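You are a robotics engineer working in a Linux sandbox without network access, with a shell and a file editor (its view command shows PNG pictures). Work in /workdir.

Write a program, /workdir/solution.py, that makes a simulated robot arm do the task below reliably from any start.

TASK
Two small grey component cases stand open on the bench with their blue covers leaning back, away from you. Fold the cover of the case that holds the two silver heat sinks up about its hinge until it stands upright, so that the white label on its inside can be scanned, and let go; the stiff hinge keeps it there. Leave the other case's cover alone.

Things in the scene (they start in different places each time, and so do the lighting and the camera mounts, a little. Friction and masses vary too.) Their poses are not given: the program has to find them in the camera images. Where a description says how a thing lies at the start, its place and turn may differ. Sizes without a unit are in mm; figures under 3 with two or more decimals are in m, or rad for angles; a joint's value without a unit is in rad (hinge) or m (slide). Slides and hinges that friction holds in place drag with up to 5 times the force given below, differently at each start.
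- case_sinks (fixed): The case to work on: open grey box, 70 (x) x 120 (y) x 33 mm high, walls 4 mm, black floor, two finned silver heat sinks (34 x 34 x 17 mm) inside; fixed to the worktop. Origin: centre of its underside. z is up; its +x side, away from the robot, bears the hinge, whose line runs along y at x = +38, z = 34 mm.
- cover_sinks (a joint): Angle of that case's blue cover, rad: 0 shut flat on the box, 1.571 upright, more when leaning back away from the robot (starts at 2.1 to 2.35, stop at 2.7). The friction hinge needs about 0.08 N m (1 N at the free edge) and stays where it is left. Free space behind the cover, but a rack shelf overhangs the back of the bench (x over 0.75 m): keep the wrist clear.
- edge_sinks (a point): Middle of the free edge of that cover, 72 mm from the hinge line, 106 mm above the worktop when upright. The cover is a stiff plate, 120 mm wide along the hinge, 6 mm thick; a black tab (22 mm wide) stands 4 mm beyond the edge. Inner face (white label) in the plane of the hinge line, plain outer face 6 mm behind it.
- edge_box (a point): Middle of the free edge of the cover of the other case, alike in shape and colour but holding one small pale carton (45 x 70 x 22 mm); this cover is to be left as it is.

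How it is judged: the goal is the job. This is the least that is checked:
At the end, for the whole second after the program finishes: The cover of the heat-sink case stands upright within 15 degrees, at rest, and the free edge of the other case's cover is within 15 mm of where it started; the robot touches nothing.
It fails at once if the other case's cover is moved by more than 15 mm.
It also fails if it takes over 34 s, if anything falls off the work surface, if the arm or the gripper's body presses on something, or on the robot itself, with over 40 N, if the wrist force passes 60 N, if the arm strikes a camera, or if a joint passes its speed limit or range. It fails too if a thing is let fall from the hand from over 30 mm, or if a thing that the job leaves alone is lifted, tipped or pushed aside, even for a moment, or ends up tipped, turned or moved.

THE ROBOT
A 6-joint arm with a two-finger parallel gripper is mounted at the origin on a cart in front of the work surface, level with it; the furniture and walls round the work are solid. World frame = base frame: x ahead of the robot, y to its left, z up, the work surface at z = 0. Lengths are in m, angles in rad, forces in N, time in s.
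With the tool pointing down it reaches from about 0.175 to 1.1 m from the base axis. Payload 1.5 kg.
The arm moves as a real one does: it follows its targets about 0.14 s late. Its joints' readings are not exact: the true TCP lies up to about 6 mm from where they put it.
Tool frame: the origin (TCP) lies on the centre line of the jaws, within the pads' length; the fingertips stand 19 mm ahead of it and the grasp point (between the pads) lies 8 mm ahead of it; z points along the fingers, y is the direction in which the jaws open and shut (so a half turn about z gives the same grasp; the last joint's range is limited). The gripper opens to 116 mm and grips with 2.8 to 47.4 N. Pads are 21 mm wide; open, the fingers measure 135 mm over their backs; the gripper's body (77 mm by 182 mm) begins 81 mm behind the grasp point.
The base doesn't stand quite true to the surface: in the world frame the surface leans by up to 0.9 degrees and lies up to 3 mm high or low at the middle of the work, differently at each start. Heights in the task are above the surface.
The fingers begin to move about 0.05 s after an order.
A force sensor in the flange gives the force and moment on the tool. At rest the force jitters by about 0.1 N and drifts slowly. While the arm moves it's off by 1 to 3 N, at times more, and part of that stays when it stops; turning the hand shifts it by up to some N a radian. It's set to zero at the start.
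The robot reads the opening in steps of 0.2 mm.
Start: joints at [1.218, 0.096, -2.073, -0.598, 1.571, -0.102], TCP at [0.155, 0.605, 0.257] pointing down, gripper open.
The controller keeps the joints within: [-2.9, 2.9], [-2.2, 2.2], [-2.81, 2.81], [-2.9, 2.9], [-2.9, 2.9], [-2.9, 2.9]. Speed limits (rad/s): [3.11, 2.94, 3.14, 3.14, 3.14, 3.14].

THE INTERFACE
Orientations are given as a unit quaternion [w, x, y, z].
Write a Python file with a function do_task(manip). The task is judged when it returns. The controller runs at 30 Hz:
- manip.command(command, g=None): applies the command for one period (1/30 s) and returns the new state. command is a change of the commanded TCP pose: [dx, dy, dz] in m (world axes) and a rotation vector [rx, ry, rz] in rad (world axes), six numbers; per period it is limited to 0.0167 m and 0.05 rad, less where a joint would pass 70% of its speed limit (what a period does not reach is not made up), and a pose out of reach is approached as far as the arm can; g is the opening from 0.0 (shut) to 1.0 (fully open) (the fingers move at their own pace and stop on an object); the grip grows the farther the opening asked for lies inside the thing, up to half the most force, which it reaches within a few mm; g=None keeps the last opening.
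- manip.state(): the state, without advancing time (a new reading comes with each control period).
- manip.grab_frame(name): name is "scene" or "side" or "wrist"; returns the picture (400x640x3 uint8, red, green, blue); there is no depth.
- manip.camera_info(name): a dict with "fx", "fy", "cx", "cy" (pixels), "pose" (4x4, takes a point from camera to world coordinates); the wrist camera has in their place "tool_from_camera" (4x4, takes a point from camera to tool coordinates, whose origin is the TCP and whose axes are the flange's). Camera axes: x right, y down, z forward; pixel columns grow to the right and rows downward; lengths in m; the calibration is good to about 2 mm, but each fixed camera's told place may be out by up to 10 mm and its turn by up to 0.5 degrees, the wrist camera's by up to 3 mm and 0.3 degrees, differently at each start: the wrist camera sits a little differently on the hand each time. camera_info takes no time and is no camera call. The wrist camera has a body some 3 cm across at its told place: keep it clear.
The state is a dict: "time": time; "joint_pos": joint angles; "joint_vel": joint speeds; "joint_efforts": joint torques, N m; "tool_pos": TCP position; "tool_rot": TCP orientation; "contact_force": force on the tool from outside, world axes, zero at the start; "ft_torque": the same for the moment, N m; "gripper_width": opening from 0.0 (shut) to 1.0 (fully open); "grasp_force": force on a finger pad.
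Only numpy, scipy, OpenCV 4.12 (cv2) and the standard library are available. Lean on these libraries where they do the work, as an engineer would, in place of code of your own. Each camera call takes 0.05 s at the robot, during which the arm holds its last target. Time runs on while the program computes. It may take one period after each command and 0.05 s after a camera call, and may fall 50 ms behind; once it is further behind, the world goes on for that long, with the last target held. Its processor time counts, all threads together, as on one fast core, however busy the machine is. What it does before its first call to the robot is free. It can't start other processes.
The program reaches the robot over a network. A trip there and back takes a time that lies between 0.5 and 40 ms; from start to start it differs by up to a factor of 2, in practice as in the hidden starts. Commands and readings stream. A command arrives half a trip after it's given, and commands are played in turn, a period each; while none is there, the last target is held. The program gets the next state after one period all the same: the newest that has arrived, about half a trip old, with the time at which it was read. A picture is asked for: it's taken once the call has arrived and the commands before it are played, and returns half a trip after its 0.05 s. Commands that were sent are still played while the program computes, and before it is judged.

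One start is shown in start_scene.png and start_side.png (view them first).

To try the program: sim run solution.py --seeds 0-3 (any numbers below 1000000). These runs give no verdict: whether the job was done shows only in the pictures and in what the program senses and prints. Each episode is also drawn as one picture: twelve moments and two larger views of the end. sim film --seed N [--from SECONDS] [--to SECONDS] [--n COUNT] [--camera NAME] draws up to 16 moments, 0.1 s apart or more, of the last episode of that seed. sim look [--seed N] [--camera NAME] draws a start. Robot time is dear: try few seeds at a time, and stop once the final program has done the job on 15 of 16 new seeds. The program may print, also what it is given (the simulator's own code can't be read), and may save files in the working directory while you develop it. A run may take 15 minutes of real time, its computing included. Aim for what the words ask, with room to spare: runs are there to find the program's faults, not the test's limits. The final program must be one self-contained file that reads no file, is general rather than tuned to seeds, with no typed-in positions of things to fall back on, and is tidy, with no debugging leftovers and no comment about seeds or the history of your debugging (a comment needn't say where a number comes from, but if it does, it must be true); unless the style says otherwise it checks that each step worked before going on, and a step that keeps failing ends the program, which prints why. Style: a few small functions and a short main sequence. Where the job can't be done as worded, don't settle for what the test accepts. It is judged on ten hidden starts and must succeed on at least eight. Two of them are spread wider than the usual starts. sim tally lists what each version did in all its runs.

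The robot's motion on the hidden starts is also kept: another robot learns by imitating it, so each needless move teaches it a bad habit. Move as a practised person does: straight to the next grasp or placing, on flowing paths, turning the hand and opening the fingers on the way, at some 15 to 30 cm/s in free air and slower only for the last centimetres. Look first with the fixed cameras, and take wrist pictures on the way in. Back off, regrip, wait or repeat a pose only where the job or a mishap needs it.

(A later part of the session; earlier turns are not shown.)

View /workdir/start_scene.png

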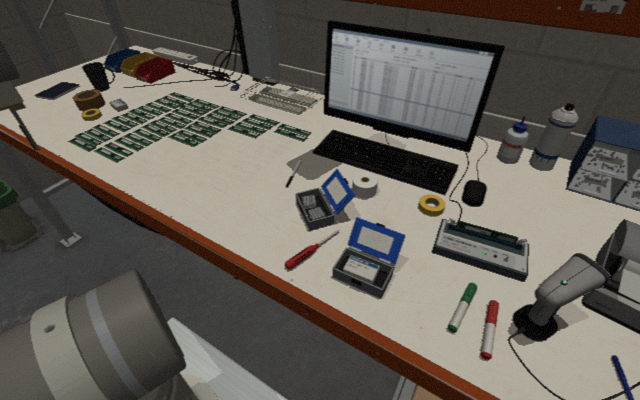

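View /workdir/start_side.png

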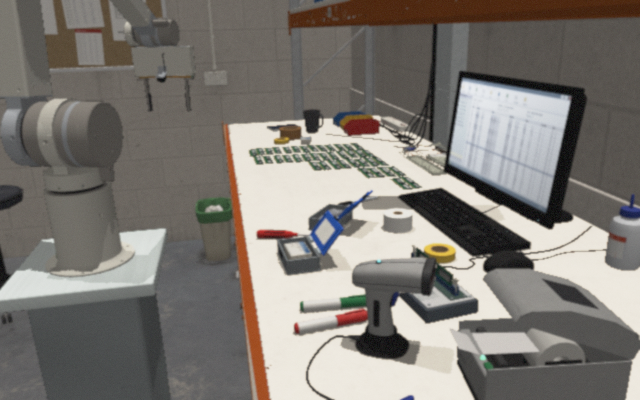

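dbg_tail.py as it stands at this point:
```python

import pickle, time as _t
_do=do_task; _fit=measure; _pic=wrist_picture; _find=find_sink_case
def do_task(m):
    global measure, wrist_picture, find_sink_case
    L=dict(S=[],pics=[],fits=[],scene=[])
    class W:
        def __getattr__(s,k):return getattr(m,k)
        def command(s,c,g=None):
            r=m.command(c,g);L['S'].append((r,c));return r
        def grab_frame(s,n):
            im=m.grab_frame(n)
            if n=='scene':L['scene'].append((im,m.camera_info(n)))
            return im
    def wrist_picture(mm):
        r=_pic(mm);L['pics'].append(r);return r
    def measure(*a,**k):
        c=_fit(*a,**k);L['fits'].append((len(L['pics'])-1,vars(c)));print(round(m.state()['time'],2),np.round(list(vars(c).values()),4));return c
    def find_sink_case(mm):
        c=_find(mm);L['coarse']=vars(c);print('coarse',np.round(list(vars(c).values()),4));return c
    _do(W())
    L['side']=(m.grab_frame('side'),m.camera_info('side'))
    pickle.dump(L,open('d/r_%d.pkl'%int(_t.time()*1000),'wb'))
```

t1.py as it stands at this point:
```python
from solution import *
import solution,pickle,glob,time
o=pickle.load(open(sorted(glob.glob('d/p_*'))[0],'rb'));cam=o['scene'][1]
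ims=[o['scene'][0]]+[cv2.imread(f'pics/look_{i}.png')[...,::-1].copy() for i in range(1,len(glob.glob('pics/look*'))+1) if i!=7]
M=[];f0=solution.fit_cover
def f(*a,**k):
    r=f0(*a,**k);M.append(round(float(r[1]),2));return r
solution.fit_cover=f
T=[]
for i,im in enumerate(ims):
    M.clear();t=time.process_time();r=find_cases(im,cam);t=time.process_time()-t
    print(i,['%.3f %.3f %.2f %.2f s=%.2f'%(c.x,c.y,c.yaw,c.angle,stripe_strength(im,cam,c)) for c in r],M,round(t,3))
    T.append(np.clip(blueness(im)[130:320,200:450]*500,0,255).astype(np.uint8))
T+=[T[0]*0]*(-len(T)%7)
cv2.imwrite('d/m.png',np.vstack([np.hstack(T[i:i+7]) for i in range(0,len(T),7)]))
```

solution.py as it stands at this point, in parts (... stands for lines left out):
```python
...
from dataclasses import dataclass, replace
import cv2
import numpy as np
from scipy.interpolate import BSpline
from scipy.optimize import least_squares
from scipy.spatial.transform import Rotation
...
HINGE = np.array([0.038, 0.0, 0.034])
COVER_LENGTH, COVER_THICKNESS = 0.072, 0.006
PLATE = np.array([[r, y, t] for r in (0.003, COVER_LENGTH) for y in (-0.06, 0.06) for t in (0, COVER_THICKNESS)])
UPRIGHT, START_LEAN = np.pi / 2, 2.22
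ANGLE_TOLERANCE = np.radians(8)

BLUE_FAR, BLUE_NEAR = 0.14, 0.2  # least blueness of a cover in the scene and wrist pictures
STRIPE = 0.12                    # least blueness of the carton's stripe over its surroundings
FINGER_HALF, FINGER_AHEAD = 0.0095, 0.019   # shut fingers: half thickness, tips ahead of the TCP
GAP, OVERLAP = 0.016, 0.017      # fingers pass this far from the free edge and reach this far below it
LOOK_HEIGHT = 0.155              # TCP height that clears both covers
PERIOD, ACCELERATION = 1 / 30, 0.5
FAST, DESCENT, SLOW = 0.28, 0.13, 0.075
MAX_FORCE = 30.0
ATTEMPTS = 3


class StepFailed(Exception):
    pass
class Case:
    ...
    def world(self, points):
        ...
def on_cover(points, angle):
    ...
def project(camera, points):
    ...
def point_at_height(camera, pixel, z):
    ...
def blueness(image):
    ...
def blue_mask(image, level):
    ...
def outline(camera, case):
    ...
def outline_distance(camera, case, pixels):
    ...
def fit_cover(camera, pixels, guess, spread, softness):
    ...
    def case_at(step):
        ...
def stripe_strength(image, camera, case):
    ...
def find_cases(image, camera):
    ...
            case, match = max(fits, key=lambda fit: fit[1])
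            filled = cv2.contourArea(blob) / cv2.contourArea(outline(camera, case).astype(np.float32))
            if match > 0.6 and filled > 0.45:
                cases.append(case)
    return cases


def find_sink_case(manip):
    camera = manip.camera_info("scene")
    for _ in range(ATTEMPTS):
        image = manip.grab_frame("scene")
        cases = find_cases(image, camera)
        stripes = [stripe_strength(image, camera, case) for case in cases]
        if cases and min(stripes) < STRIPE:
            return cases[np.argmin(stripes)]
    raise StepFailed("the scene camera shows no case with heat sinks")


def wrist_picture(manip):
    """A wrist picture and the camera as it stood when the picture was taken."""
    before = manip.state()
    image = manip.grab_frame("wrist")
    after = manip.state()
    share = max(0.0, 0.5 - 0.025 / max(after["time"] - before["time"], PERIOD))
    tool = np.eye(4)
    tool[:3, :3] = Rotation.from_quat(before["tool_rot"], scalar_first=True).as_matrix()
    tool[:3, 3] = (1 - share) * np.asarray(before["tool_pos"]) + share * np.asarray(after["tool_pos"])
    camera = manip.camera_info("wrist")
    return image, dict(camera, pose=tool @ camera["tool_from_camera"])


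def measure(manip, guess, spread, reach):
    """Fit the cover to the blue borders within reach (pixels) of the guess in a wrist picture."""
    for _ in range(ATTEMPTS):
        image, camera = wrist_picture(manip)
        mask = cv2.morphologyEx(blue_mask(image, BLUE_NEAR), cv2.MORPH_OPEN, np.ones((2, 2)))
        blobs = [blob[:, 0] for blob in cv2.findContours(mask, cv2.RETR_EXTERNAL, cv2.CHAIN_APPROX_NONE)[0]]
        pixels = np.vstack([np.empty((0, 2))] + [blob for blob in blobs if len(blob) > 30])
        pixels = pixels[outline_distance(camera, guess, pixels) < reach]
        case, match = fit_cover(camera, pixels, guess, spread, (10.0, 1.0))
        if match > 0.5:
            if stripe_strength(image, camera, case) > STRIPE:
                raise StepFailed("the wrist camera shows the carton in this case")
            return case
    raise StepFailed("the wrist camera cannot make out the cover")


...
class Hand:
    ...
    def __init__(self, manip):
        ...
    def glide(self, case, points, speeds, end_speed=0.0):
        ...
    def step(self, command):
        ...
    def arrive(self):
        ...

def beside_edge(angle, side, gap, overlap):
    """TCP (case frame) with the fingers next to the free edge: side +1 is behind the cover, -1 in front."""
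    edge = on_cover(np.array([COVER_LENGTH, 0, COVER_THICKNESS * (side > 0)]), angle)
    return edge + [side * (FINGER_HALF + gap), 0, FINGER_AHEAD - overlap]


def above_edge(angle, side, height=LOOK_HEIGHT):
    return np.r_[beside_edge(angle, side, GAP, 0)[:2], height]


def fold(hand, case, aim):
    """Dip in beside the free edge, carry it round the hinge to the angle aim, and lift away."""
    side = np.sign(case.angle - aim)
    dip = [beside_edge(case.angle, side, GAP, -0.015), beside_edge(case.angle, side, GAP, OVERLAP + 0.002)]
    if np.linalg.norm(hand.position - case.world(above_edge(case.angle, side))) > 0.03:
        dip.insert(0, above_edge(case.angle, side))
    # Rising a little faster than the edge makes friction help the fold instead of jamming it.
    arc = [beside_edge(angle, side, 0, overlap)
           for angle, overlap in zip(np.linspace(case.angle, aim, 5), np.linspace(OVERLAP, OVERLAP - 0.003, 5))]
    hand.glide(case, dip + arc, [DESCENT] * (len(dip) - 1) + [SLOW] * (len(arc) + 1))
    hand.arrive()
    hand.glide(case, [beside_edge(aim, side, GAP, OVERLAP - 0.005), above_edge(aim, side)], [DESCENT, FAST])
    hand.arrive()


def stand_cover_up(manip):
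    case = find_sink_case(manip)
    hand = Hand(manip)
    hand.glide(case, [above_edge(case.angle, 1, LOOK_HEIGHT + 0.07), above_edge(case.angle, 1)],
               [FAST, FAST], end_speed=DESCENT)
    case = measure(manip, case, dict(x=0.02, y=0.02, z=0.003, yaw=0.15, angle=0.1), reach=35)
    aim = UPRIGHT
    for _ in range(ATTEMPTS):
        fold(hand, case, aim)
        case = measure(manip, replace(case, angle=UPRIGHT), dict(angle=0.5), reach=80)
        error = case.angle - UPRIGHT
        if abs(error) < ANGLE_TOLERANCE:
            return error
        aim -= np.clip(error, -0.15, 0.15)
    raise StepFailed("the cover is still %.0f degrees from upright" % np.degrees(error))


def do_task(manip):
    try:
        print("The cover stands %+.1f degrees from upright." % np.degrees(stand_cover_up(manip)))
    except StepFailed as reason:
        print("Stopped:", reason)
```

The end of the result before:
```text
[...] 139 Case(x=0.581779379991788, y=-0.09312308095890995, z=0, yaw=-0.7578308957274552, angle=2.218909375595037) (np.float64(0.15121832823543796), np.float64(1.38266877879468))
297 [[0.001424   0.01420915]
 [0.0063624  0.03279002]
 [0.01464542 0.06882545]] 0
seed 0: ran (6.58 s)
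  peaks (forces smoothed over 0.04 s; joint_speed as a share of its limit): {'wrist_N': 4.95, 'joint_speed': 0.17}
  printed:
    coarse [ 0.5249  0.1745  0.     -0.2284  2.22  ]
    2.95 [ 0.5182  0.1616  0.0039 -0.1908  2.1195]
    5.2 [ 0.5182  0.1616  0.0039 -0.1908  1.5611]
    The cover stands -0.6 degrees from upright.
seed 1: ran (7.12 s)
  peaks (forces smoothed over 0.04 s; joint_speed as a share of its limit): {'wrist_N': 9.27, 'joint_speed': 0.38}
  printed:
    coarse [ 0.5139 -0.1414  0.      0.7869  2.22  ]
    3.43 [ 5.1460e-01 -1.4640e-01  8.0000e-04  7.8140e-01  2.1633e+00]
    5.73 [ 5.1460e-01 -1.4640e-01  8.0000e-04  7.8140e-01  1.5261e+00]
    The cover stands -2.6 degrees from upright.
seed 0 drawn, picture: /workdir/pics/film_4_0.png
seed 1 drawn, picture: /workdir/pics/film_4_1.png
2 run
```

```bash
cd /workdir; cat > rev.py <<'E'
from solution import *
import pickle,glob,sys
n=int(sys.argv[1]);rows=[];plots=[]
for f in sorted(glob.glob('d/r_*'))[-n:]:
    L=pickle.load(open(f,'rb'));row=[]
    fits=dict(L['fits'])
    for i in ([0,len(L['pics'])-1] if L['pics'] else []):
        im,cam=L['pics'][i];im=cv2.resize(im[60:380,140:420,::-1],None,fx=1.25,fy=1.25)
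        if i in fits:
            c=Case(**fits[i])
            for p in project(cam,np.r_[c.world(on_cover(PLATE,c.angle)),c.world(np.array([[a,b,.033] for a in(-.035,.035) for b in(-.06,.06)]))]):cv2.circle(im,tuple(((p-[140,60]+.5)*1.25).astype(int)),1,(0,0,255),-1)
        row.append(im)
    c=Case(**(L['fits'][-1][1] if L['fits'] else L['coarse']))
    im,cam=L['side'];u,v=project(cam,c.world(np.array([.03,0,.07]))).astype(int)
    row.append(cv2.resize(im[v-50:v+50,u-25*1-5:u+30,::-1],(240,400),interpolation=cv2.INTER_CUBIC))
    rows.append(np.hstack(row))
    if len(sys.argv)>2:
        R=c.world(np.eye(3))-[c.x,c.y,c.z]
        S=L['S']
        for k in range(max(0,len(S)-125),len(S),2):
            s=S[k][0];print('%.2f'%s['time'],((s['tool_pos']-[c.x,c.y,c.z])@R.T*1000).round(1),(s['contact_force']@R.T).round(1),'v=%.2f'%(np.linalg.norm(s['tool_pos']-S[k-1][0]['tool_pos'])/(s['time']-S[k-1][0]['time'])),'q6=%.2f'%s['joint_pos'][5])
if len(rows)%2:rows.append(rows[0]*0)
cv2.imwrite('d/m.png',np.vstack([np.hstack(rows[i:i+2]) for i in range(0,len(rows),2)]))
E
python3 rev.py 2 v
```

View /workdir/d/m.png

View /workdir/pics/film_4_1.png

```text
0.90 [-348.3  308.1  248.5] [-0.8 -0.3 -0.3] v=0.28 q6=-0.28
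0.97 [-332.7  298.1  247.4] [-1.1 -0.6 -0.7] v=0.28 q6=-0.31
1.03 [-317.   288.   246.3] [-0.2  0.9  0.7] v=0.28 q6=-0.35
1.10 [-301.4  278.   245.1] [-0.3  0.2 -0.3] v=0.28 q6=-0.38
1.17 [-285.8  267.9  243.9] [-0.1  0.3 -0.6] v=0.28 q6=-0.41
1.23 [-270.2  257.9  242.6] [-0.4  0.4 -0.4] v=0.28 q6=-0.45
1.30 [-254.6  247.9  241.3] [-1.3 -0.2 -0.2] v=0.28 q6=-0.48
1.37 [-239.   237.8  240. ] [-1.   1.8 -0.6] v=0.28 q6=-0.52
1.43 [-223.4  227.8  238.6] [ 0.1 -0.5 -0.2] v=0.28 q6=-0.55
1.50 [-207.9  217.7  237.1] [-0.4  1.2 -0.2] v=0.28 q6=-0.59
1.57 [-192.3  207.7  236. ] [-1.   0.2 -0.3] v=0.28 q6=-0.62
1.63 [-176.6  197.7  235.7] [-0.3  0.1  0.8] v=0.28 q6=-0.66
1.70 [-160.9  187.8  235.6] [-0.3  0.3  0.2] v=0.28 q6=-0.69
1.77 [-145.6  177.6  234.1] [-0.8  1.4 -0.4] v=0.28 q6=-0.73
1.83 [-130.8  166.8  231.2] [-0.4  0.5  0.1] v=0.28 q6=-0.76
1.90 [-116.6  155.6  227.4] [0.2 0.3 0.2] v=0.28 q6=-0.79
1.97 [-102.5  144.6  223.6] [ 0.4 -0.3 -0.5] v=0.27 q6=-0.83
2.03 [-87.5 134.3 220.8] [0.3 0.8 0. ] v=0.28 q6=-0.86
2.10 [-72.  124.5 218.7] [-0.7  0.2  0.6] v=0.28 q6=-0.89
2.17 [-56.4 114.8 216.6] [-0.9  0.2 -0.4] v=0.28 q6=-0.92
2.23 [-40.9 105.  214.3] [-0.7  0.7  0.3] v=0.28 q6=-0.95
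2.30 [-25.5  95.1 211.6] [-0.8  1.1  0.6] v=0.28 q6=-0.98
2.37 [-10.2  85.3 208.7] [-1.1  0.2 -0.5] v=0.28 q6=-1.01
2.43 [  5.1  75.5 205.5] [-0.2  0.5 -0.6] v=0.28 q6=-1.04
2.50 [ 20.4  65.7 202.1] [-0.8  0.1 -0.2] v=0.28 q6=-1.07
2.57 [ 35.7  56.  198.2] [-0.2 -0.1  0.6] v=0.28 q6=-1.09
2.63 [ 50.9  46.4 193.9] [-0.5  0.1  0.2] v=0.28 q6=-1.12
2.70 [ 65.8  36.9 188.9] [-0.5  0.8 -0.6] v=0.27 q6=-1.14
2.77 [ 79.8  28.  183.3] [ 0.6  1.5 -0.7] v=0.26 q6=-1.16
2.83 [ 92.1  20.2 176.8] [0.2 0.5 0.3] v=0.23 q6=-1.18
2.98 [109.3   9.  159.4] [ 0.5 -0.7 -0. ] v=0.17 q6=-1.20
3.05 [111.3   7.7 153.5] [ 0.3 -0.2 -0. ] v=0.08 q6=-1.21
3.12 [113.3   7.8 150.4] [-0.   0.1 -0.3] v=0.05 q6=-1.21
3.18 [115.4   7.8 147.8] [ 0.2 -0.   0.7] v=0.06 q6=-1.21
3.25 [114.5   6.5 141.5] [0.4 0.1 1.3] v=0.12 q6=-1.22
3.32 [111.4   4.3 132.2] [ 0.5 -0.9  0.2] v=0.16 q6=-1.22
3.38 [108.3   2.3 122.5] [-0.5 -0.2 -0.4] v=0.15 q6=-1.22
3.45 [106.5   1.2 113.8] [-0.7 -0.   0.5] v=0.13 q6=-1.23
3.52 [105.7   0.7 106.5] [-0.1  0.4 -0.5] v=0.10 q6=-1.23
3.58 [104.8   0.4 100.6] [ 0.1  0.  -0.1] v=0.09 q6=-1.23
3.65 [102.4  -0.4  96.2] [-0.2  0.2 -0.7] v=0.07 q6=-1.24
3.72 [98.4 -1.7 93.3] [-0.3 -0.1 -0.7] v=0.08 q6=-1.24
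3.78 [93.3 -3.  91.4] [ 2.2  0.1 -1.6] v=0.08 q6=-1.24
3.85 [90.  -2.8 94. ] [ 3.2 -1.1 -1.8] v=0.07 q6=-1.24
3.92 [86.  -2.2 97.6] [ 2.7 -1.  -3.4] v=0.08 q6=-1.24
3.98 [ 81.9  -1.3 101.4] [ 2.4 -1.1 -2. ] v=0.08 q6=-1.24
4.05 [ 77.2  -0.7 104.5] [ 2.8 -1.4 -2.5] v=0.08 q6=-1.24
4.12 [ 72.4  -0.2 106.9] [ 3.3 -2.  -2.5] v=0.08 q6=-1.24
4.18 [6.760e+01 1.000e-01 1.088e+02] [ 3.1 -2.  -2.7] v=0.08 q6=-1.24
4.25 [ 62.7   0.3 110.1] [ 3.2 -1.5 -2.4] v=0.08 q6=-1.23
4.32 [ 58.2   0.4 111. ] [ 2.7 -0.5 -3.2] v=0.06 q6=-1.23
4.38 [ 55.2   0.5 111.6] [ 2.2 -0.6 -3.4] v=0.04 q6=-1.23
4.45 [ 54.    0.5 111.9] [ 3.6 -0.5 -3.7] v=0.01 q6=-1.23
4.52 [ 54.    0.6 112. ] [ 2.9 -0.9 -2.4] v=0.00 q6=-1.23
4.58 [ 53.8   0.5 111.9] [ 4.3 -0.   0.8] v=0.00 q6=-1.23
4.65 [ 53.8   0.6 111.9] [ 2.5 -0.6  1.2] v=0.00 q6=-1.23
4.72 [ 54.2   1.  112.2] [-0.8  0.2 -0.7] v=0.02 q6=-1.23
4.78 [ 56.7   1.8 115.7] [-1.  -0.3 -1.5] v=0.08 q6=-1.23
4.85 [ 60.9   2.3 123.5] [-0.2 -0.5 -1.2] v=0.15 q6=-1.23
4.92 [ 65.    2.5 133.6] [0.2 0.4 0.1] v=0.17 q6=-1.24
4.98 [ 67.8   2.4 143.2] [0.4 0.1 0.5] v=0.14 q6=-1.24
5.05 [ 69.3   2.1 150.3] [-0.4 -0.2  0.3] v=0.10 q6=-1.24
5.12 [ 69.7   1.7 154.4] [-0.9 -0.   0.1] v=0.05 q6=-1.24
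1.46 [221.3 525.6 243.9] [ 3.3  0.9 -0.8] v=0.28 q6=-1.02
1.52 [217.6 507.4 242.8] [2.4 0.4 0.3] v=0.28 q6=-1.10
1.59 [213.8 489.3 241.6] [ 2.8  2.2 -0.7] v=0.28 q6=-1.18
1.66 [210.  471.3 240.2] [ 3.1  1.7 -0.9] v=0.28 q6=-1.26
1.73 [206.3 453.2 239. ] [ 1.8  1.2 -0.1] v=0.28 q6=-1.34
1.79 [202.7 435.1 237.8] [2.6 2.4 0.5] v=0.28 q6=-1.42
1.86 [199.  417.  236.5] [3.2 1.4 2.1] v=0.28 q6=-1.50
1.93 [195.3 399.  235.1] [3.4 0.4 0.4] v=0.28 q6=-1.58
1.99 [191.6 380.9 234.1] [ 3.1  1.4 -0.4] v=0.28 q6=-1.65
2.06 [188.1 362.8 233.9] [2.6 1.9 0.1] v=0.28 q6=-1.73
2.12 [184.6 344.7 233.5] [3.8 2.3 0.5] v=0.28 q6=-1.80
2.19 [180.3 326.9 231.5] [ 5.1  1.5 -0.3] v=0.28 q6=-1.87
2.26 [175.4 309.5 228.4] [5.  1.2 0.2] v=0.28 q6=-1.93
2.33 [170.1 292.5 224.5] [3.7 1.3 0.2] v=0.27 q6=-2.00
2.39 [165.4 275.3 221.3] [4.1 1.5 0.5] v=0.27 q6=-2.06
2.46 [161.7 257.5 219.3] [ 3.4  1.6 -0.3] v=0.27 q6=-2.11
2.52 [158.3 239.6 217.6] [4.1 2.4 0.9] v=0.28 q6=-2.16
2.59 [154.9 221.6 215.7] [ 4.6  2.2 -0.1] v=0.27 q6=-2.21
2.66 [151.3 203.8 213.5] [3.9 1.5 1.1] v=0.28 q6=-2.26
2.73 [147.7 186.  211.1] [3.1 0.7 0.4] v=0.27 q6=-2.30
2.79 [144.2 168.1 208.6] [3.8 1.9 1. ] v=0.27 q6=-2.33
2.86 [140.6 150.4 205.9] [ 4.4  1.6 -0.7] v=0.28 q6=-2.37
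2.92 [137.1 132.6 203. ] [3.3 2.1 0.4] v=0.28 q6=-2.40
2.99 [133.6 114.9 199.7] [ 3.1  2.1 -0.2] v=0.27 q6=-2.42
3.06 [130.1  97.2 196.2] [ 3.1  1.4 -0.5] v=0.28 q6=-2.45
3.12 [126.6  79.6 192.2] [3.5 1.3 0.8] v=0.28 q6=-2.48
3.19 [123.3  62.3 187.5] [ 4.   0.9 -0.9] v=0.27 q6=-2.50
3.26 [120.1  46.2 182.3] [ 4.5  1.2 -0.3] v=0.25 q6=-2.52
3.33 [117.3  32.  176.3] [ 3.8  1.6 -0.2] v=0.23 q6=-2.54
3.47 [113.3  12.8 161.1] [ 3.7  0.7 -0.1] v=0.17 q6=-2.56
3.53 [112.6   9.9 155.4] [ 3.2  2.2 -0.4] v=0.08 q6=-2.57
3.60 [112.7   7.4 151. ] [ 3.8  1.6 -0.5] v=0.08 q6=-2.57
3.67 [112.9   4.8 145.7] [3.7 2.1 0.1] v=0.09 q6=-2.57
3.73 [112.7   2.3 138.8] [4.  1.6 0. ] v=0.11 q6=-2.58
3.80 [1.124e+02 1.000e-01 1.313e+02] [4.1 1.1 0.2] v=0.12 q6=-2.58
3.87 [112.1  -1.8 123.7] [ 3.7  1.6 -0.2] v=0.12 q6=-2.58
3.93 [111.3  -2.1 115.6] [ 3.4  2.  -0.8] v=0.12 q6=-2.58
4.00 [110.3  -1.5 107.7] [ 3.9  1.8 -0.5] v=0.12 q6=-2.58
4.07 [108.7  -0.7 100.8] [ 4.8  1.6 -0. ] v=0.10 q6=-2.58
4.13 [105.9  -0.   95.5] [ 4.4  1.3 -0.4] v=0.09 q6=-2.59
4.20 [101.9   0.5  92.7] [3.7 1.3 0.3] v=0.07 q6=-2.59
4.27 [96.9  1.  90.8] [ 4.1  0.3 -0.4] v=0.08 q6=-2.60
4.33 [94.3  0.6 92.6] [11.1  7.5  6.1] v=0.06 q6=-2.60
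4.40 [90.3  0.2 95.5] [ 6.3  4.  -0.1] v=0.08 q6=-2.61
4.47 [85.7  0.2 98.2] [7.1 3.1 0.2] v=0.08 q6=-2.61
4.53 [ 80.7   0.2 100.9] [ 6.   2.  -1.9] v=0.09 q6=-2.62
4.60 [7.600e+01 1.000e-01 1.036e+02] [ 5.9  1.2 -1.5] v=0.08 q6=-2.63
4.67 [ 7.130e+01 -1.000e-01  1.062e+02] [ 5.6  1.3 -2.2] v=0.08 q6=-2.63
4.73 [ 66.7  -0.2 108.3] [ 6.   1.4 -1.6] v=0.08 q6=-2.64
4.80 [ 61.9  -0.2 109.8] [ 6.1  1.4 -1.6] v=0.07 q6=-2.65
4.87 [ 5.79e+01 -1.00e-01  1.11e+02] [ 5.9  0.9 -1.9] v=0.06 q6=-2.65
4.93 [ 5.530e+01 -1.000e-01  1.116e+02] [ 5.4  1.3 -1.9] v=0.03 q6=-2.66
5.00 [ 54.3  -0.  111.9] [ 5.7  0.9 -2.2] v=0.01 q6=-2.66
5.07 [ 54.1  -0.  111.9] [ 6.1  0.1 -1.8] v=0.00 q6=-2.66
5.13 [ 54.    0.  111.8] [ 6.9 -1.1  0.3] v=0.00 q6=-2.66
5.20 [ 54.    0.8 111.5] [ 4.9 -0.1  0.4] v=0.02 q6=-2.66
5.27 [ 55.3   3.  111.8] [ 3.6  1.7 -1.5] v=0.04 q6=-2.65
5.33 [ 58.7   3.4 116.5] [ 3.1  1.9 -1.3] v=0.11 q6=-2.65
5.40 [ 62.8   2.3 125.2] [ 3.2  1.2 -1. ] v=0.16 q6=-2.64
5.47 [ 66.    1.  135.2] [ 3.8  1.6 -0.1] v=0.15 q6=-2.64
5.53 [6.790e+01 1.000e-01 1.439e+02] [4.2 1.1 0.6] v=0.13 q6=-2.64
5.60 [ 68.9  -0.3 150.3] [ 3.9  2.  -0.1] v=0.09 q6=-2.64
5.67 [ 69.3  -0.3 154.2] [3.4 1.4 0.1] v=0.05 q6=-2.64
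```

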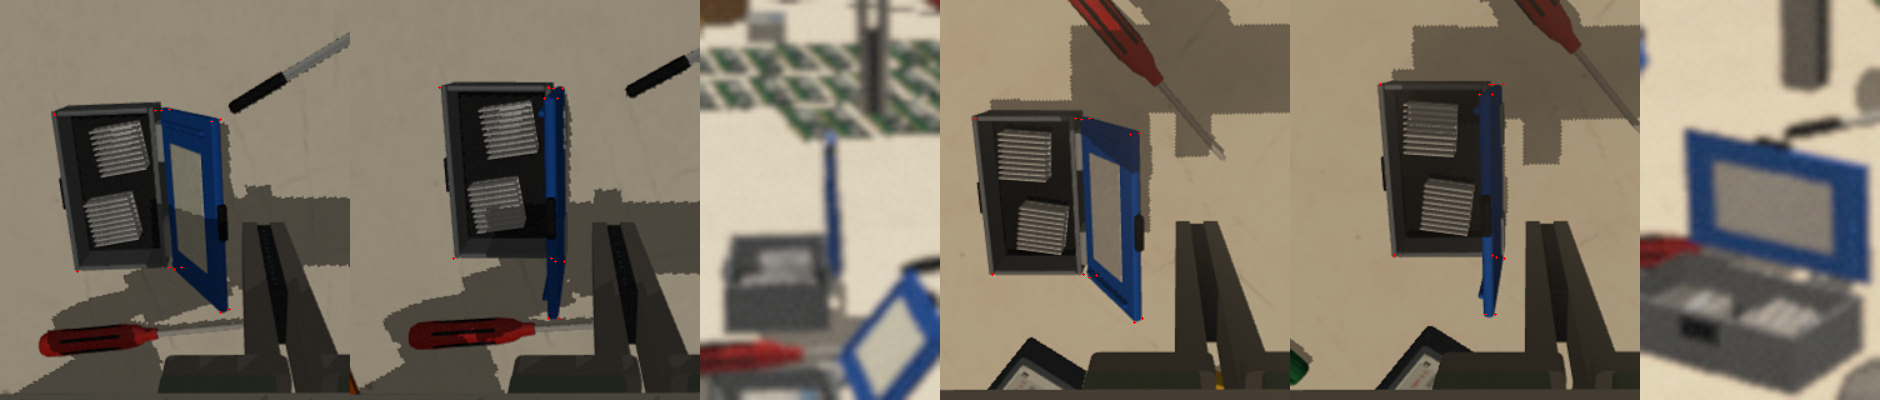

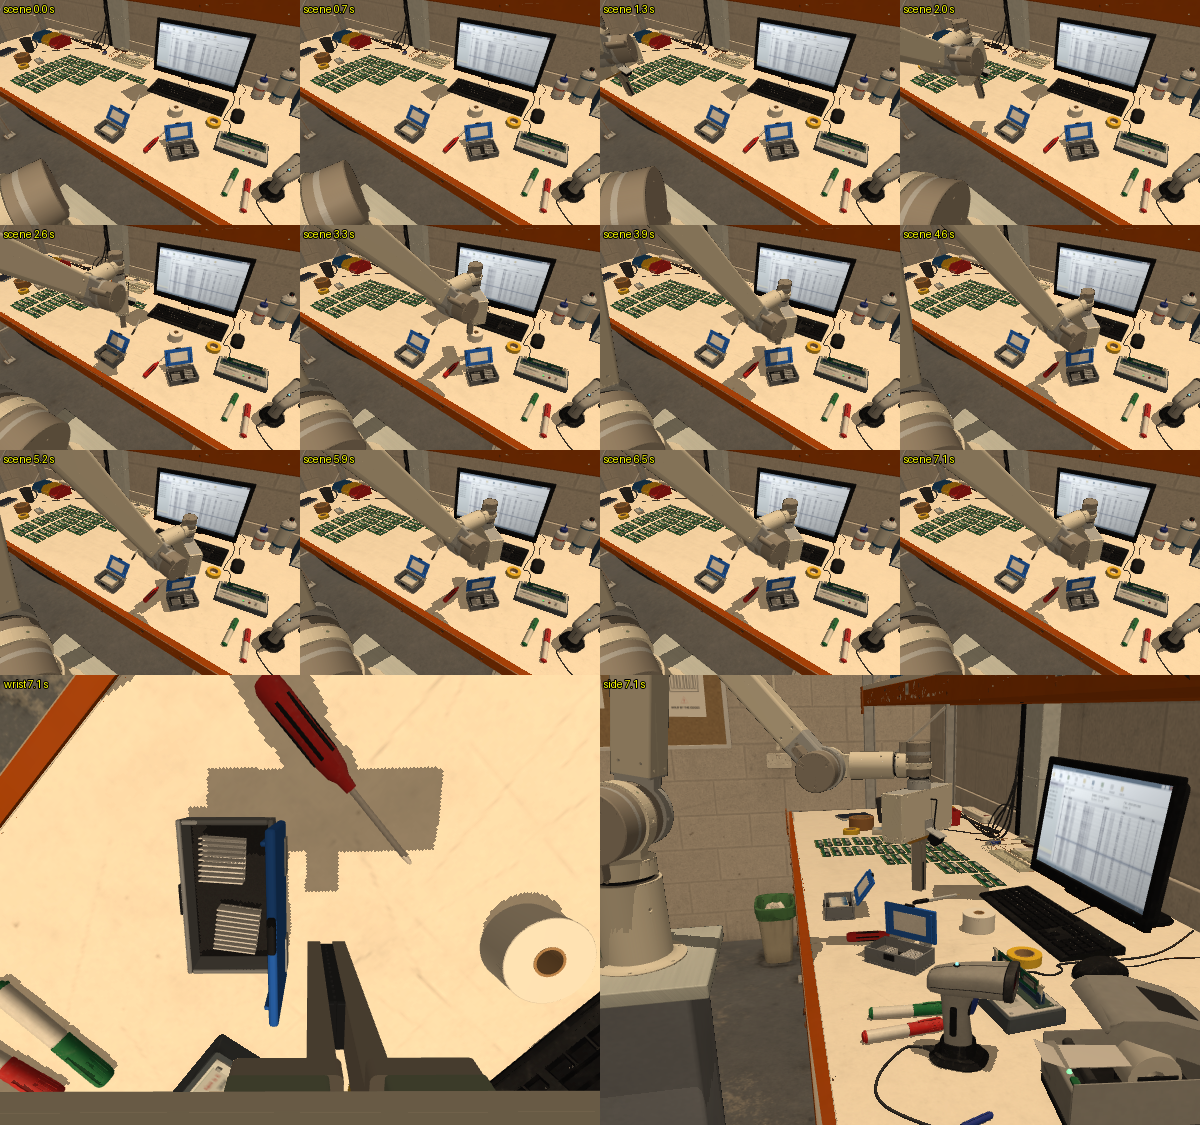

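```bash
cd /workdir; python3 - <<'E'
s=open('solution.py').read()
s=s.replace('''            if stripe_strength(image, camera, case) > STRIPE:
                raise StepFailed("the wrist camera shows the carton in this case")
            return case
''','''            return case, stripe_strength(image, camera, case)
''')
s=s.replace('''    """Fit the cover to the blue borders within reach (pixels) of the guess in a wrist picture."""''','''    """Fit the cover to the blue borders within reach (pixels) of the guess in a wrist picture.

    Returns the case and the strength of any stripe inside it.
    """''')
s=s.replace('''    case = measure(manip, case, dict(x=0.02, y=0.02, z=0.003, yaw=0.15, angle=0.1), reach=35)
''','''    case, stripe = measure(manip, case, dict(x=0.02, y=0.02, z=0.003, yaw=0.15, angle=0.1), reach=35)
    if stripe > STRIPE:
        raise StepFailed("the wrist camera shows the carton in this case")
''')
s=s.replace("        case = measure(manip, replace","        case, _ = measure(manip, replace")
s=s.replace("FAST, DESCENT, SLOW = 0.28, 0.13, 0.075","FAST, DESCENT, TOUCH, FOLD = 0.28, 0.13, 0.055, 0.085   # m/s")
s=s.replace("[SLOW] * (len(arc) + 1))","[TOUCH] * 2 + [FOLD] * (len(arc) - 1))")
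open('solution.py','w').write(s)
s=open('dbg_tail.py').read()
s=s.replace("c=_fit(*a,**k);","c,st=_fit(*a,**k);").replace("4));return c\n    def find","4).tolist(),'stripe %.2f'%st);return c,st\n    def find")
open('dbg_tail.py','w').write(s)
E
for s in $(seq 37 110); do sim look --seed $s --camera scene >/dev/null; done
cat > t4.py <<'E'
from solution import *
import pickle,glob
from scipy.spatial.distance import cdist
o=pickle.load(open(sorted(glob.glob('d/p_*'))[0],'rb'));cam=o['scene'][1]
A=[]
G=np.array([[r,y,.003] for r in np.linspace(0,.076,12) for y in np.linspace(-.06,.06,25)])
for i in range(1,len(glob.glob('pics/look*'))+1):
    if i==7:continue
    im=cv2.imread(f'pics/look_{i}.png')[...,::-1].copy();r=find_cases(im,cam);st=[stripe_strength(im,cam,c) for c in r]
    if len(r)!=2:print(i,r,st);continue
    a,b=[r[k] for k in np.argsort(st)]
    d=cdist(a.world(np.array([[x,0,0] for x in np.linspace(.05,.12,10)]))[:,:2],b.world(on_cover(G,2.35))[:,:2]).min()
    A.append([i-(i>7),min(st),max(st),d,a.x,a.y,a.yaw,np.hypot(a.x-b.x,a.y-b.y)])
A=np.array(A);np.set_printoptions(precision=3,suppress=True);print(len(A),A.min(0),A.max(0),sep='\n')
for k,sg in((3,1),(1,-1),(2,1),(4,-1),(4,1),(6,1),(6,-1),(5,1),(5,-1)):print(k,sg,A[np.argsort(sg*A[:,k])[:3]])
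E
python3 t4.py
```

```text
110
[ 1.     0.008  0.175  0.005  0.395 -0.229 -0.922  0.159]
[110.      0.062   0.604   0.404   0.573   0.306   0.956   0.481]
3 1 [[101.      0.039   0.604   0.005   0.415  -0.008   0.495   0.159]
 [ 92.      0.015   0.24    0.077   0.497  -0.062   0.368   0.209]
 [100.      0.043   0.271   0.087   0.49    0.08   -0.465   0.208]]
1 -1 [[11.     0.062  0.234  0.28   0.495  0.22  -0.626  0.367]
 [ 1.     0.051  0.282  0.196  0.476 -0.163  0.761  0.343]
 [25.     0.045  0.256  0.09   0.453 -0.018 -0.809  0.222]]
2 1 [[76.     0.012  0.175  0.404  0.5    0.306  0.278  0.467]
 [65.     0.01   0.189  0.134  0.421 -0.084 -0.423  0.21 ]
 [72.     0.009  0.19   0.208  0.421 -0.221 -0.497  0.283]]
4 -1 [[56.     0.014  0.251  0.194  0.573  0.071  0.08   0.272]
 [28.     0.011  0.208  0.351  0.572  0.294 -0.638  0.481]
 [90.     0.019  0.205  0.211  0.567  0.052 -0.236  0.314]]
4 1 [[14.     0.018  0.196  0.118  0.395 -0.103  0.084  0.215]
 [34.     0.021  0.205  0.138  0.396  0.053 -0.122  0.228]
 [47.     0.011  0.203  0.183  0.404  0.114 -0.118  0.302]]
6 1 [[19.     0.035  0.266  0.371  0.417 -0.229 -0.922  0.393]
 [25.     0.045  0.256  0.09   0.453 -0.018 -0.809  0.222]
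 [40.     0.025  0.273  0.295  0.423 -0.195 -0.738  0.325]]
6 -1 [[73.     0.015  0.216  0.151  0.512 -0.155  0.956  0.321]
 [ 1.     0.051  0.282  0.196  0.476 -0.163  0.761  0.343]
 [97.     0.033  0.244  0.231  0.447  0.119  0.579  0.25 ]]
5 1 [[19.     0.035  0.266  0.371  0.417 -0.229 -0.922  0.393]
 [32.     0.015  0.232  0.315  0.463 -0.229 -0.002  0.379]
 [61.     0.012  0.203  0.39   0.469 -0.222 -0.291  0.424]]
5 -1 [[76.     0.012  0.175  0.404  0.5    0.306  0.278  0.467]
 [28.     0.011  0.208  0.351  0.572  0.294 -0.638  0.481]
 [ 2.     0.023  0.269  0.343  0.477  0.256 -0.323  0.399]]
```

```bash
cd /workdir; sim look --seed 101 --camera side; mv pics/look_112.png d/s101.png; python3 -c "
import cv2,numpy as np,pickle,glob
from solution import *
cam=pickle.load(open(sorted(glob.glob('d/p_*'))[0],'rb'))['scene'][1]
a=cv2.imread('pics/look_102.png');b=cv2.imread('d/s101.png');print(find_cases(a[...,::-1].copy(),cam))
cv2.imwrite('d/m.png',np.hstack([cv2.resize(a[150:290,250:400],None,fx=5,fy=5,interpolation=cv2.INTER_CUBIC),cv2.resize(b[150:290,230:400],None,fx=5,fy=5,interpolation=cv2.INTER_CUBIC)]))"
```

View /workdir/d/m.png

```text
picture: /workdir/pics/look_112.png
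[Case(x=np.float64(0.41547718789738125), y=np.float64(-0.007928255459377247), z=0, yaw=np.float64(0.49512399494826936), angle=2.22), Case(x=np.float64(0.4879856900264834), y=np.float64(0.13342404330788127), z=0, yaw=np.float64(-0.39947981619184453), angle=2.22)]
```

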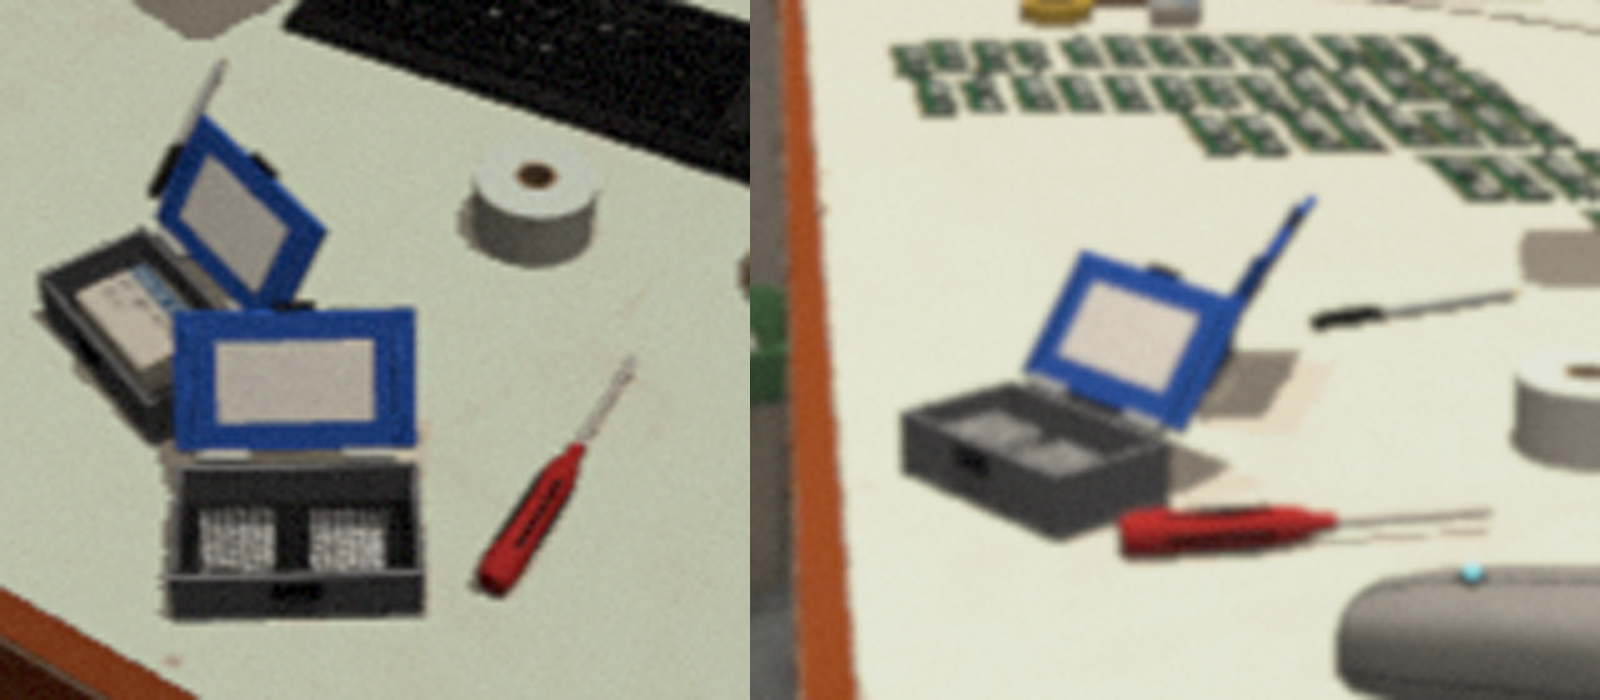

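```bash
cd /workdir; python3 - <<'E'
s=open('solution.py').read()
a=s.index('def find_sink_case');b=s.index('def wrist_picture')
s=s[:a]+'''def find_sink_case(manip):
    """The heat-sink case, and the others."""
    camera = manip.camera_info("scene")
    for _ in range(ATTEMPTS):
        image = manip.grab_frame("scene")
        cases = sorted(find_cases(image, camera), key=lambda c: np.linalg.norm(camera["pose"][:2, 3] - [c.x, c.y]))
        unstriped = [case for case in cases if stripe_strength(image, camera, case) < STRIPE]
        if unstriped or len(cases) == 2:
            # Only the farther case can have a blue cover across its contents, so trust the nearer one.
            sinks = unstriped[0] if unstriped else cases[1]
            return sinks, [case for case in cases if case is not sinks]
    raise StepFailed("the scene camera shows no case with heat sinks")


'''+s[b:]
a=s.index('def above_edge');b=s.index('def do_task')
s=s[:a]+'''def above_edge(angle, side, height=LOOK_HEIGHT):
    return np.r_[beside_edge(angle, side, GAP, 0)[:2], height]


def clear_lane(case, others):
    """Where along the edge to push: its middle, unless another cover is too close to that spot."""
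    plate = np.array([[r, y, 0] for r in np.linspace(0, COVER_LENGTH, 8) for y in np.linspace(-0.06, 0.06, 13)])

    def clearance(lane):
        fingers = case.world(beside_edge(case.angle, 1, GAP, OVERLAP) + [0, lane, 0])
        return min([ROOM] + [np.linalg.norm(other.world(on_cover(plate, other.angle)) - fingers, axis=1).min()
                             for other in others])

    return max((0, -0.02, 0.02, -0.04, 0.04), key=clearance)


def fold(hand, case, lane, aim):
    """Dip in beside the free edge, carry it round the hinge to the angle aim, and lift away."""
    side = np.sign(case.angle - aim)
    dip = [beside_edge(case.angle, side, GAP, -0.015), beside_edge(case.angle, side, GAP, OVERLAP + 0.002)]
    # Rising a little faster than the edge makes friction help the fold instead of jamming it.
    arc = [beside_edge(angle, side, 0, overlap)
           for angle, overlap in zip(np.linspace(case.angle, aim, 5), np.linspace(OVERLAP, OVERLAP - 0.003, 5))]
    lift = [beside_edge(aim, side, GAP, OVERLAP - 0.005), above_edge(aim, side)]
    hand.glide(case, np.add(dip + arc, [0, lane, 0]), [DESCENT, TOUCH, TOUCH] + [FOLD] * 4)
    hand.arrive()
    hand.glide(case, np.add(lift, [0, lane, 0]), [DESCENT, FAST])
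    hand.arrive()


def stand_cover_up(manip):
    case, others = find_sink_case(manip)
    lane = clear_lane(case, others)
    hand = Hand(manip)
    hand.glide(case, [above_edge(case.angle, 1, LOOK_HEIGHT + 0.07), above_edge(case.angle, 1)],
               [FAST, FAST], end_speed=DESCENT)
    case, stripe = measure(manip, case, dict(x=0.02, y=0.02, z=0.003, yaw=0.15, angle=0.1), reach=35)
    if stripe > STRIPE:
        raise StepFailed("the wrist camera shows the carton in this case")
    aim = UPRIGHT
    for _ in range(ATTEMPTS):
        fold(hand, case, lane, aim)
        case, _ = measure(manip, replace(case, angle=UPRIGHT), dict(angle=0.5), reach=80)
        error = case.angle - UPRIGHT
        if abs(error) < ANGLE_TOLERANCE:
            return error
        aim -= np.clip(error, -0.1, 0.1)
    raise StepFailed("the cover is still %.0f degrees from upright" % np.degrees(error))


'''+s[b:]
s=s.replace("LOOK_HEIGHT = 0.155 ","ROOM = 0.06                      # distance wanted between the fingers and the other cover\nLOOK_HEIGHT = 0.155 ")
open('solution.py','w').write(s)
s=open('dbg_tail.py').read()
s=s.replace("c=_find(mm);","c,o=_find(mm);print('lane',clear_lane(c,o),len(o));").replace("4));return c\n","4));return c,o\n")
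open('dbg_tail.py','w').write(s)
E
cat solution.py dbg_tail.py > dbg.py; sim run dbg.py --seeds 101
for k in 0.3 -0.45; do cat solution.py dbg_tail.py > inj.py; cat >> inj.py <<E
_fold=fold;_n=[0]
def fold(h,c,l,aim):
    _n[0]+=1;_fold(h,c,l,aim-($k if _n[0]==1 else 0))
E
sim run inj.py --seeds $([ $k = 0.3 ] && echo 73 || echo 28); done; python3 rev.py 3
```

View /workdir/d/m.png

```text
seed 101: ran (6.9 s)
  peaks (forces smoothed over 0.04 s; joint_speed as a share of its limit): {'wrist_N': 4.31, 'joint_speed': 0.35}
  printed:
    lane 0.04 1
    coarse [ 0.4289 -0.011   0.      0.5393  2.22  ]
    2.96 [0.4381, -0.0243, -0.0009, 0.5862, 2.1662] stripe 0.02
    5.53 [0.4381, -0.0243, -0.0009, 0.5862, 1.5643] stripe 0.03
    The cover stands -0.4 degrees from upright.
seed 101 drawn, picture: /workdir/pics/film_5_101.png
1 run
seed 73: ran (10.32 s)
  peaks (forces smoothed over 0.04 s; joint_speed as a share of its limit): {'wrist_N': 10.19, 'joint_speed': 0.43}
  printed:
    lane 0 1
    coarse [ 0.5389 -0.1204  0.      1.0168  2.22  ]
    3.33 [0.5411, -0.1234, 0.0042, 0.976, 2.0824] stripe 0.03
    5.93 [0.5411, -0.1234, 0.0042, 0.976, 1.1837] stripe 0.51
    Stopped: the wrist camera cannot make out the cover
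seed 73 drawn, picture: /workdir/pics/film_6_73.png
1 run
seed 28: ran (11.27 s)
  peaks (forces smoothed over 0.04 s; joint_speed as a share of its limit): {'wrist_N': 7.55, 'joint_speed': 0.15}
  printed:
    lane 0 1
    coarse [ 0.5951  0.307   0.     -0.6657  2.22  ]
    2.86 [0.5969, 0.2976, 0.0023, -0.5968, 2.1603] stripe 0.02
    4.92 [0.5969, 0.2976, 0.0023, -0.5968, 1.974] stripe 0.02
    7.39 [0.5969, 0.2976, 0.0023, -0.5968, 1.3976] stripe 0.57
    Stopped: the wrist camera cannot make out the cover
seed 28 drawn, picture: /workdir/pics/film_7_28.png
1 run
```

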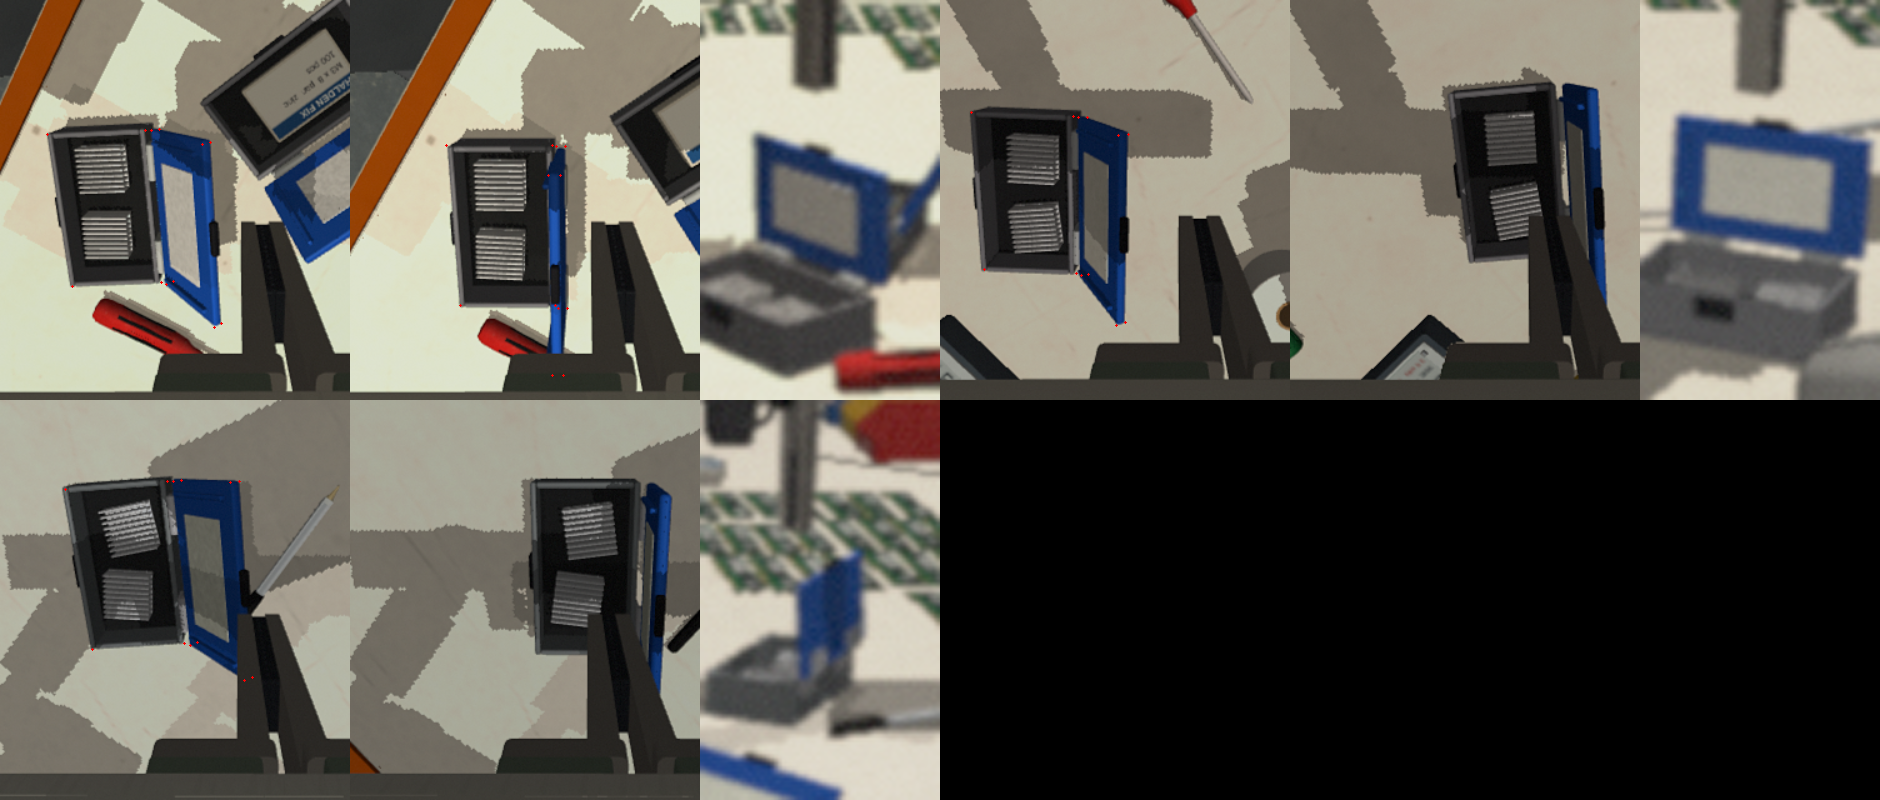

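```bash
cd /workdir; python3 - <<'E'
s=open('solution.py').read()
s=s.replace('''def above_edge(angle, side, height=LOOK_HEIGHT):
    return np.r_[beside_edge(angle, side, GAP, 0)[:2], height]
''','''def above_edge(angle, side, gap=GAP):
    return np.r_[beside_edge(angle, side, gap, 0)[:2], LOOK_HEIGHT]
''')
s=s.replace('''    hand.glide(case, [above_edge(case.angle, 1, LOOK_HEIGHT + 0.07), above_edge(case.angle, 1)],
               [FAST, FAST], end_speed=DESCENT)
''','''    viewpoint = above_edge(case.angle, 1, LOOK_GAP)
    hand.glide(case, [viewpoint + [0, 0, 0.07], viewpoint], [FAST, FAST], end_speed=DESCENT)
''')
s=s.replace("PERIOD, ACC","LOOK_GAP = 0.024                 # this far behind the edge the fingers leave the cover in view\nPERIOD, ACC")
s=s.replace("above_edge(aim, side)]\n","above_edge(aim, side), above_edge(aim, 1)]\n").replace("[DESCENT, FAST])","[DESCENT, FAST, FAST])")
s=s.replace("and lift away.","and lift to look from behind it.")
s=s.replace("np.clip(error, -0.1, 0.1)","np.clip(error, -0.05, 0.05)")
open('solution.py','w').write(s)
E
for k in 0.3 -0.45; do cat solution.py dbg_tail.py > inj.py; cat >> inj.py <<E
_fold=fold;_n=[0]
def fold(h,c,l,aim):
    _n[0]+=1;_fold(h,c,l,aim-($k if _n[0]==1 else 0))
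E
sim run inj.py --seeds $([ $k = 0.3 ] && echo 76 || echo 19); done; python3 rev.py 2
```

View /workdir/d/m.png

```text
seed 76: ran (9.77 s)
  peaks (forces smoothed over 0.04 s; joint_speed as a share of its limit): {'wrist_N': 4.46, 'joint_speed': 0.31}
  printed:
    lane 0 1
    coarse [0.4894 0.3051 0.     0.3575 2.22  ]
    2.42 [0.4901, 0.2871, 0.0011, 0.3841, 2.2985] stripe 0.01
    5.26 [0.4901, 0.2871, 0.0011, 0.3841, 1.1541] stripe 0.33
    8.39 [0.4901, 0.2871, 0.0011, 0.3841, 1.585] stripe 0.02
    The cover stands +0.8 degrees from upright.
seed 76 drawn, picture: /workdir/pics/film_8_76.png
1 run
seed 19: ran (8.49 s, 0.06 s of it while the program computed)
  peaks (forces smoothed over 0.04 s; joint_speed as a share of its limit): {'wrist_N': 19.9, 'joint_speed': 0.24}
  printed:
    lane 0 1
    coarse [ 0.444  -0.2132  0.     -0.8143  2.22  ]
    4.14 [0.455, -0.2253, -0.0219, -0.8499, 2.0149] stripe 0.02
    Stopped: the wrist camera cannot make out the cover
seed 19 drawn, picture: /workdir/pics/film_9_19.png
1 run
```

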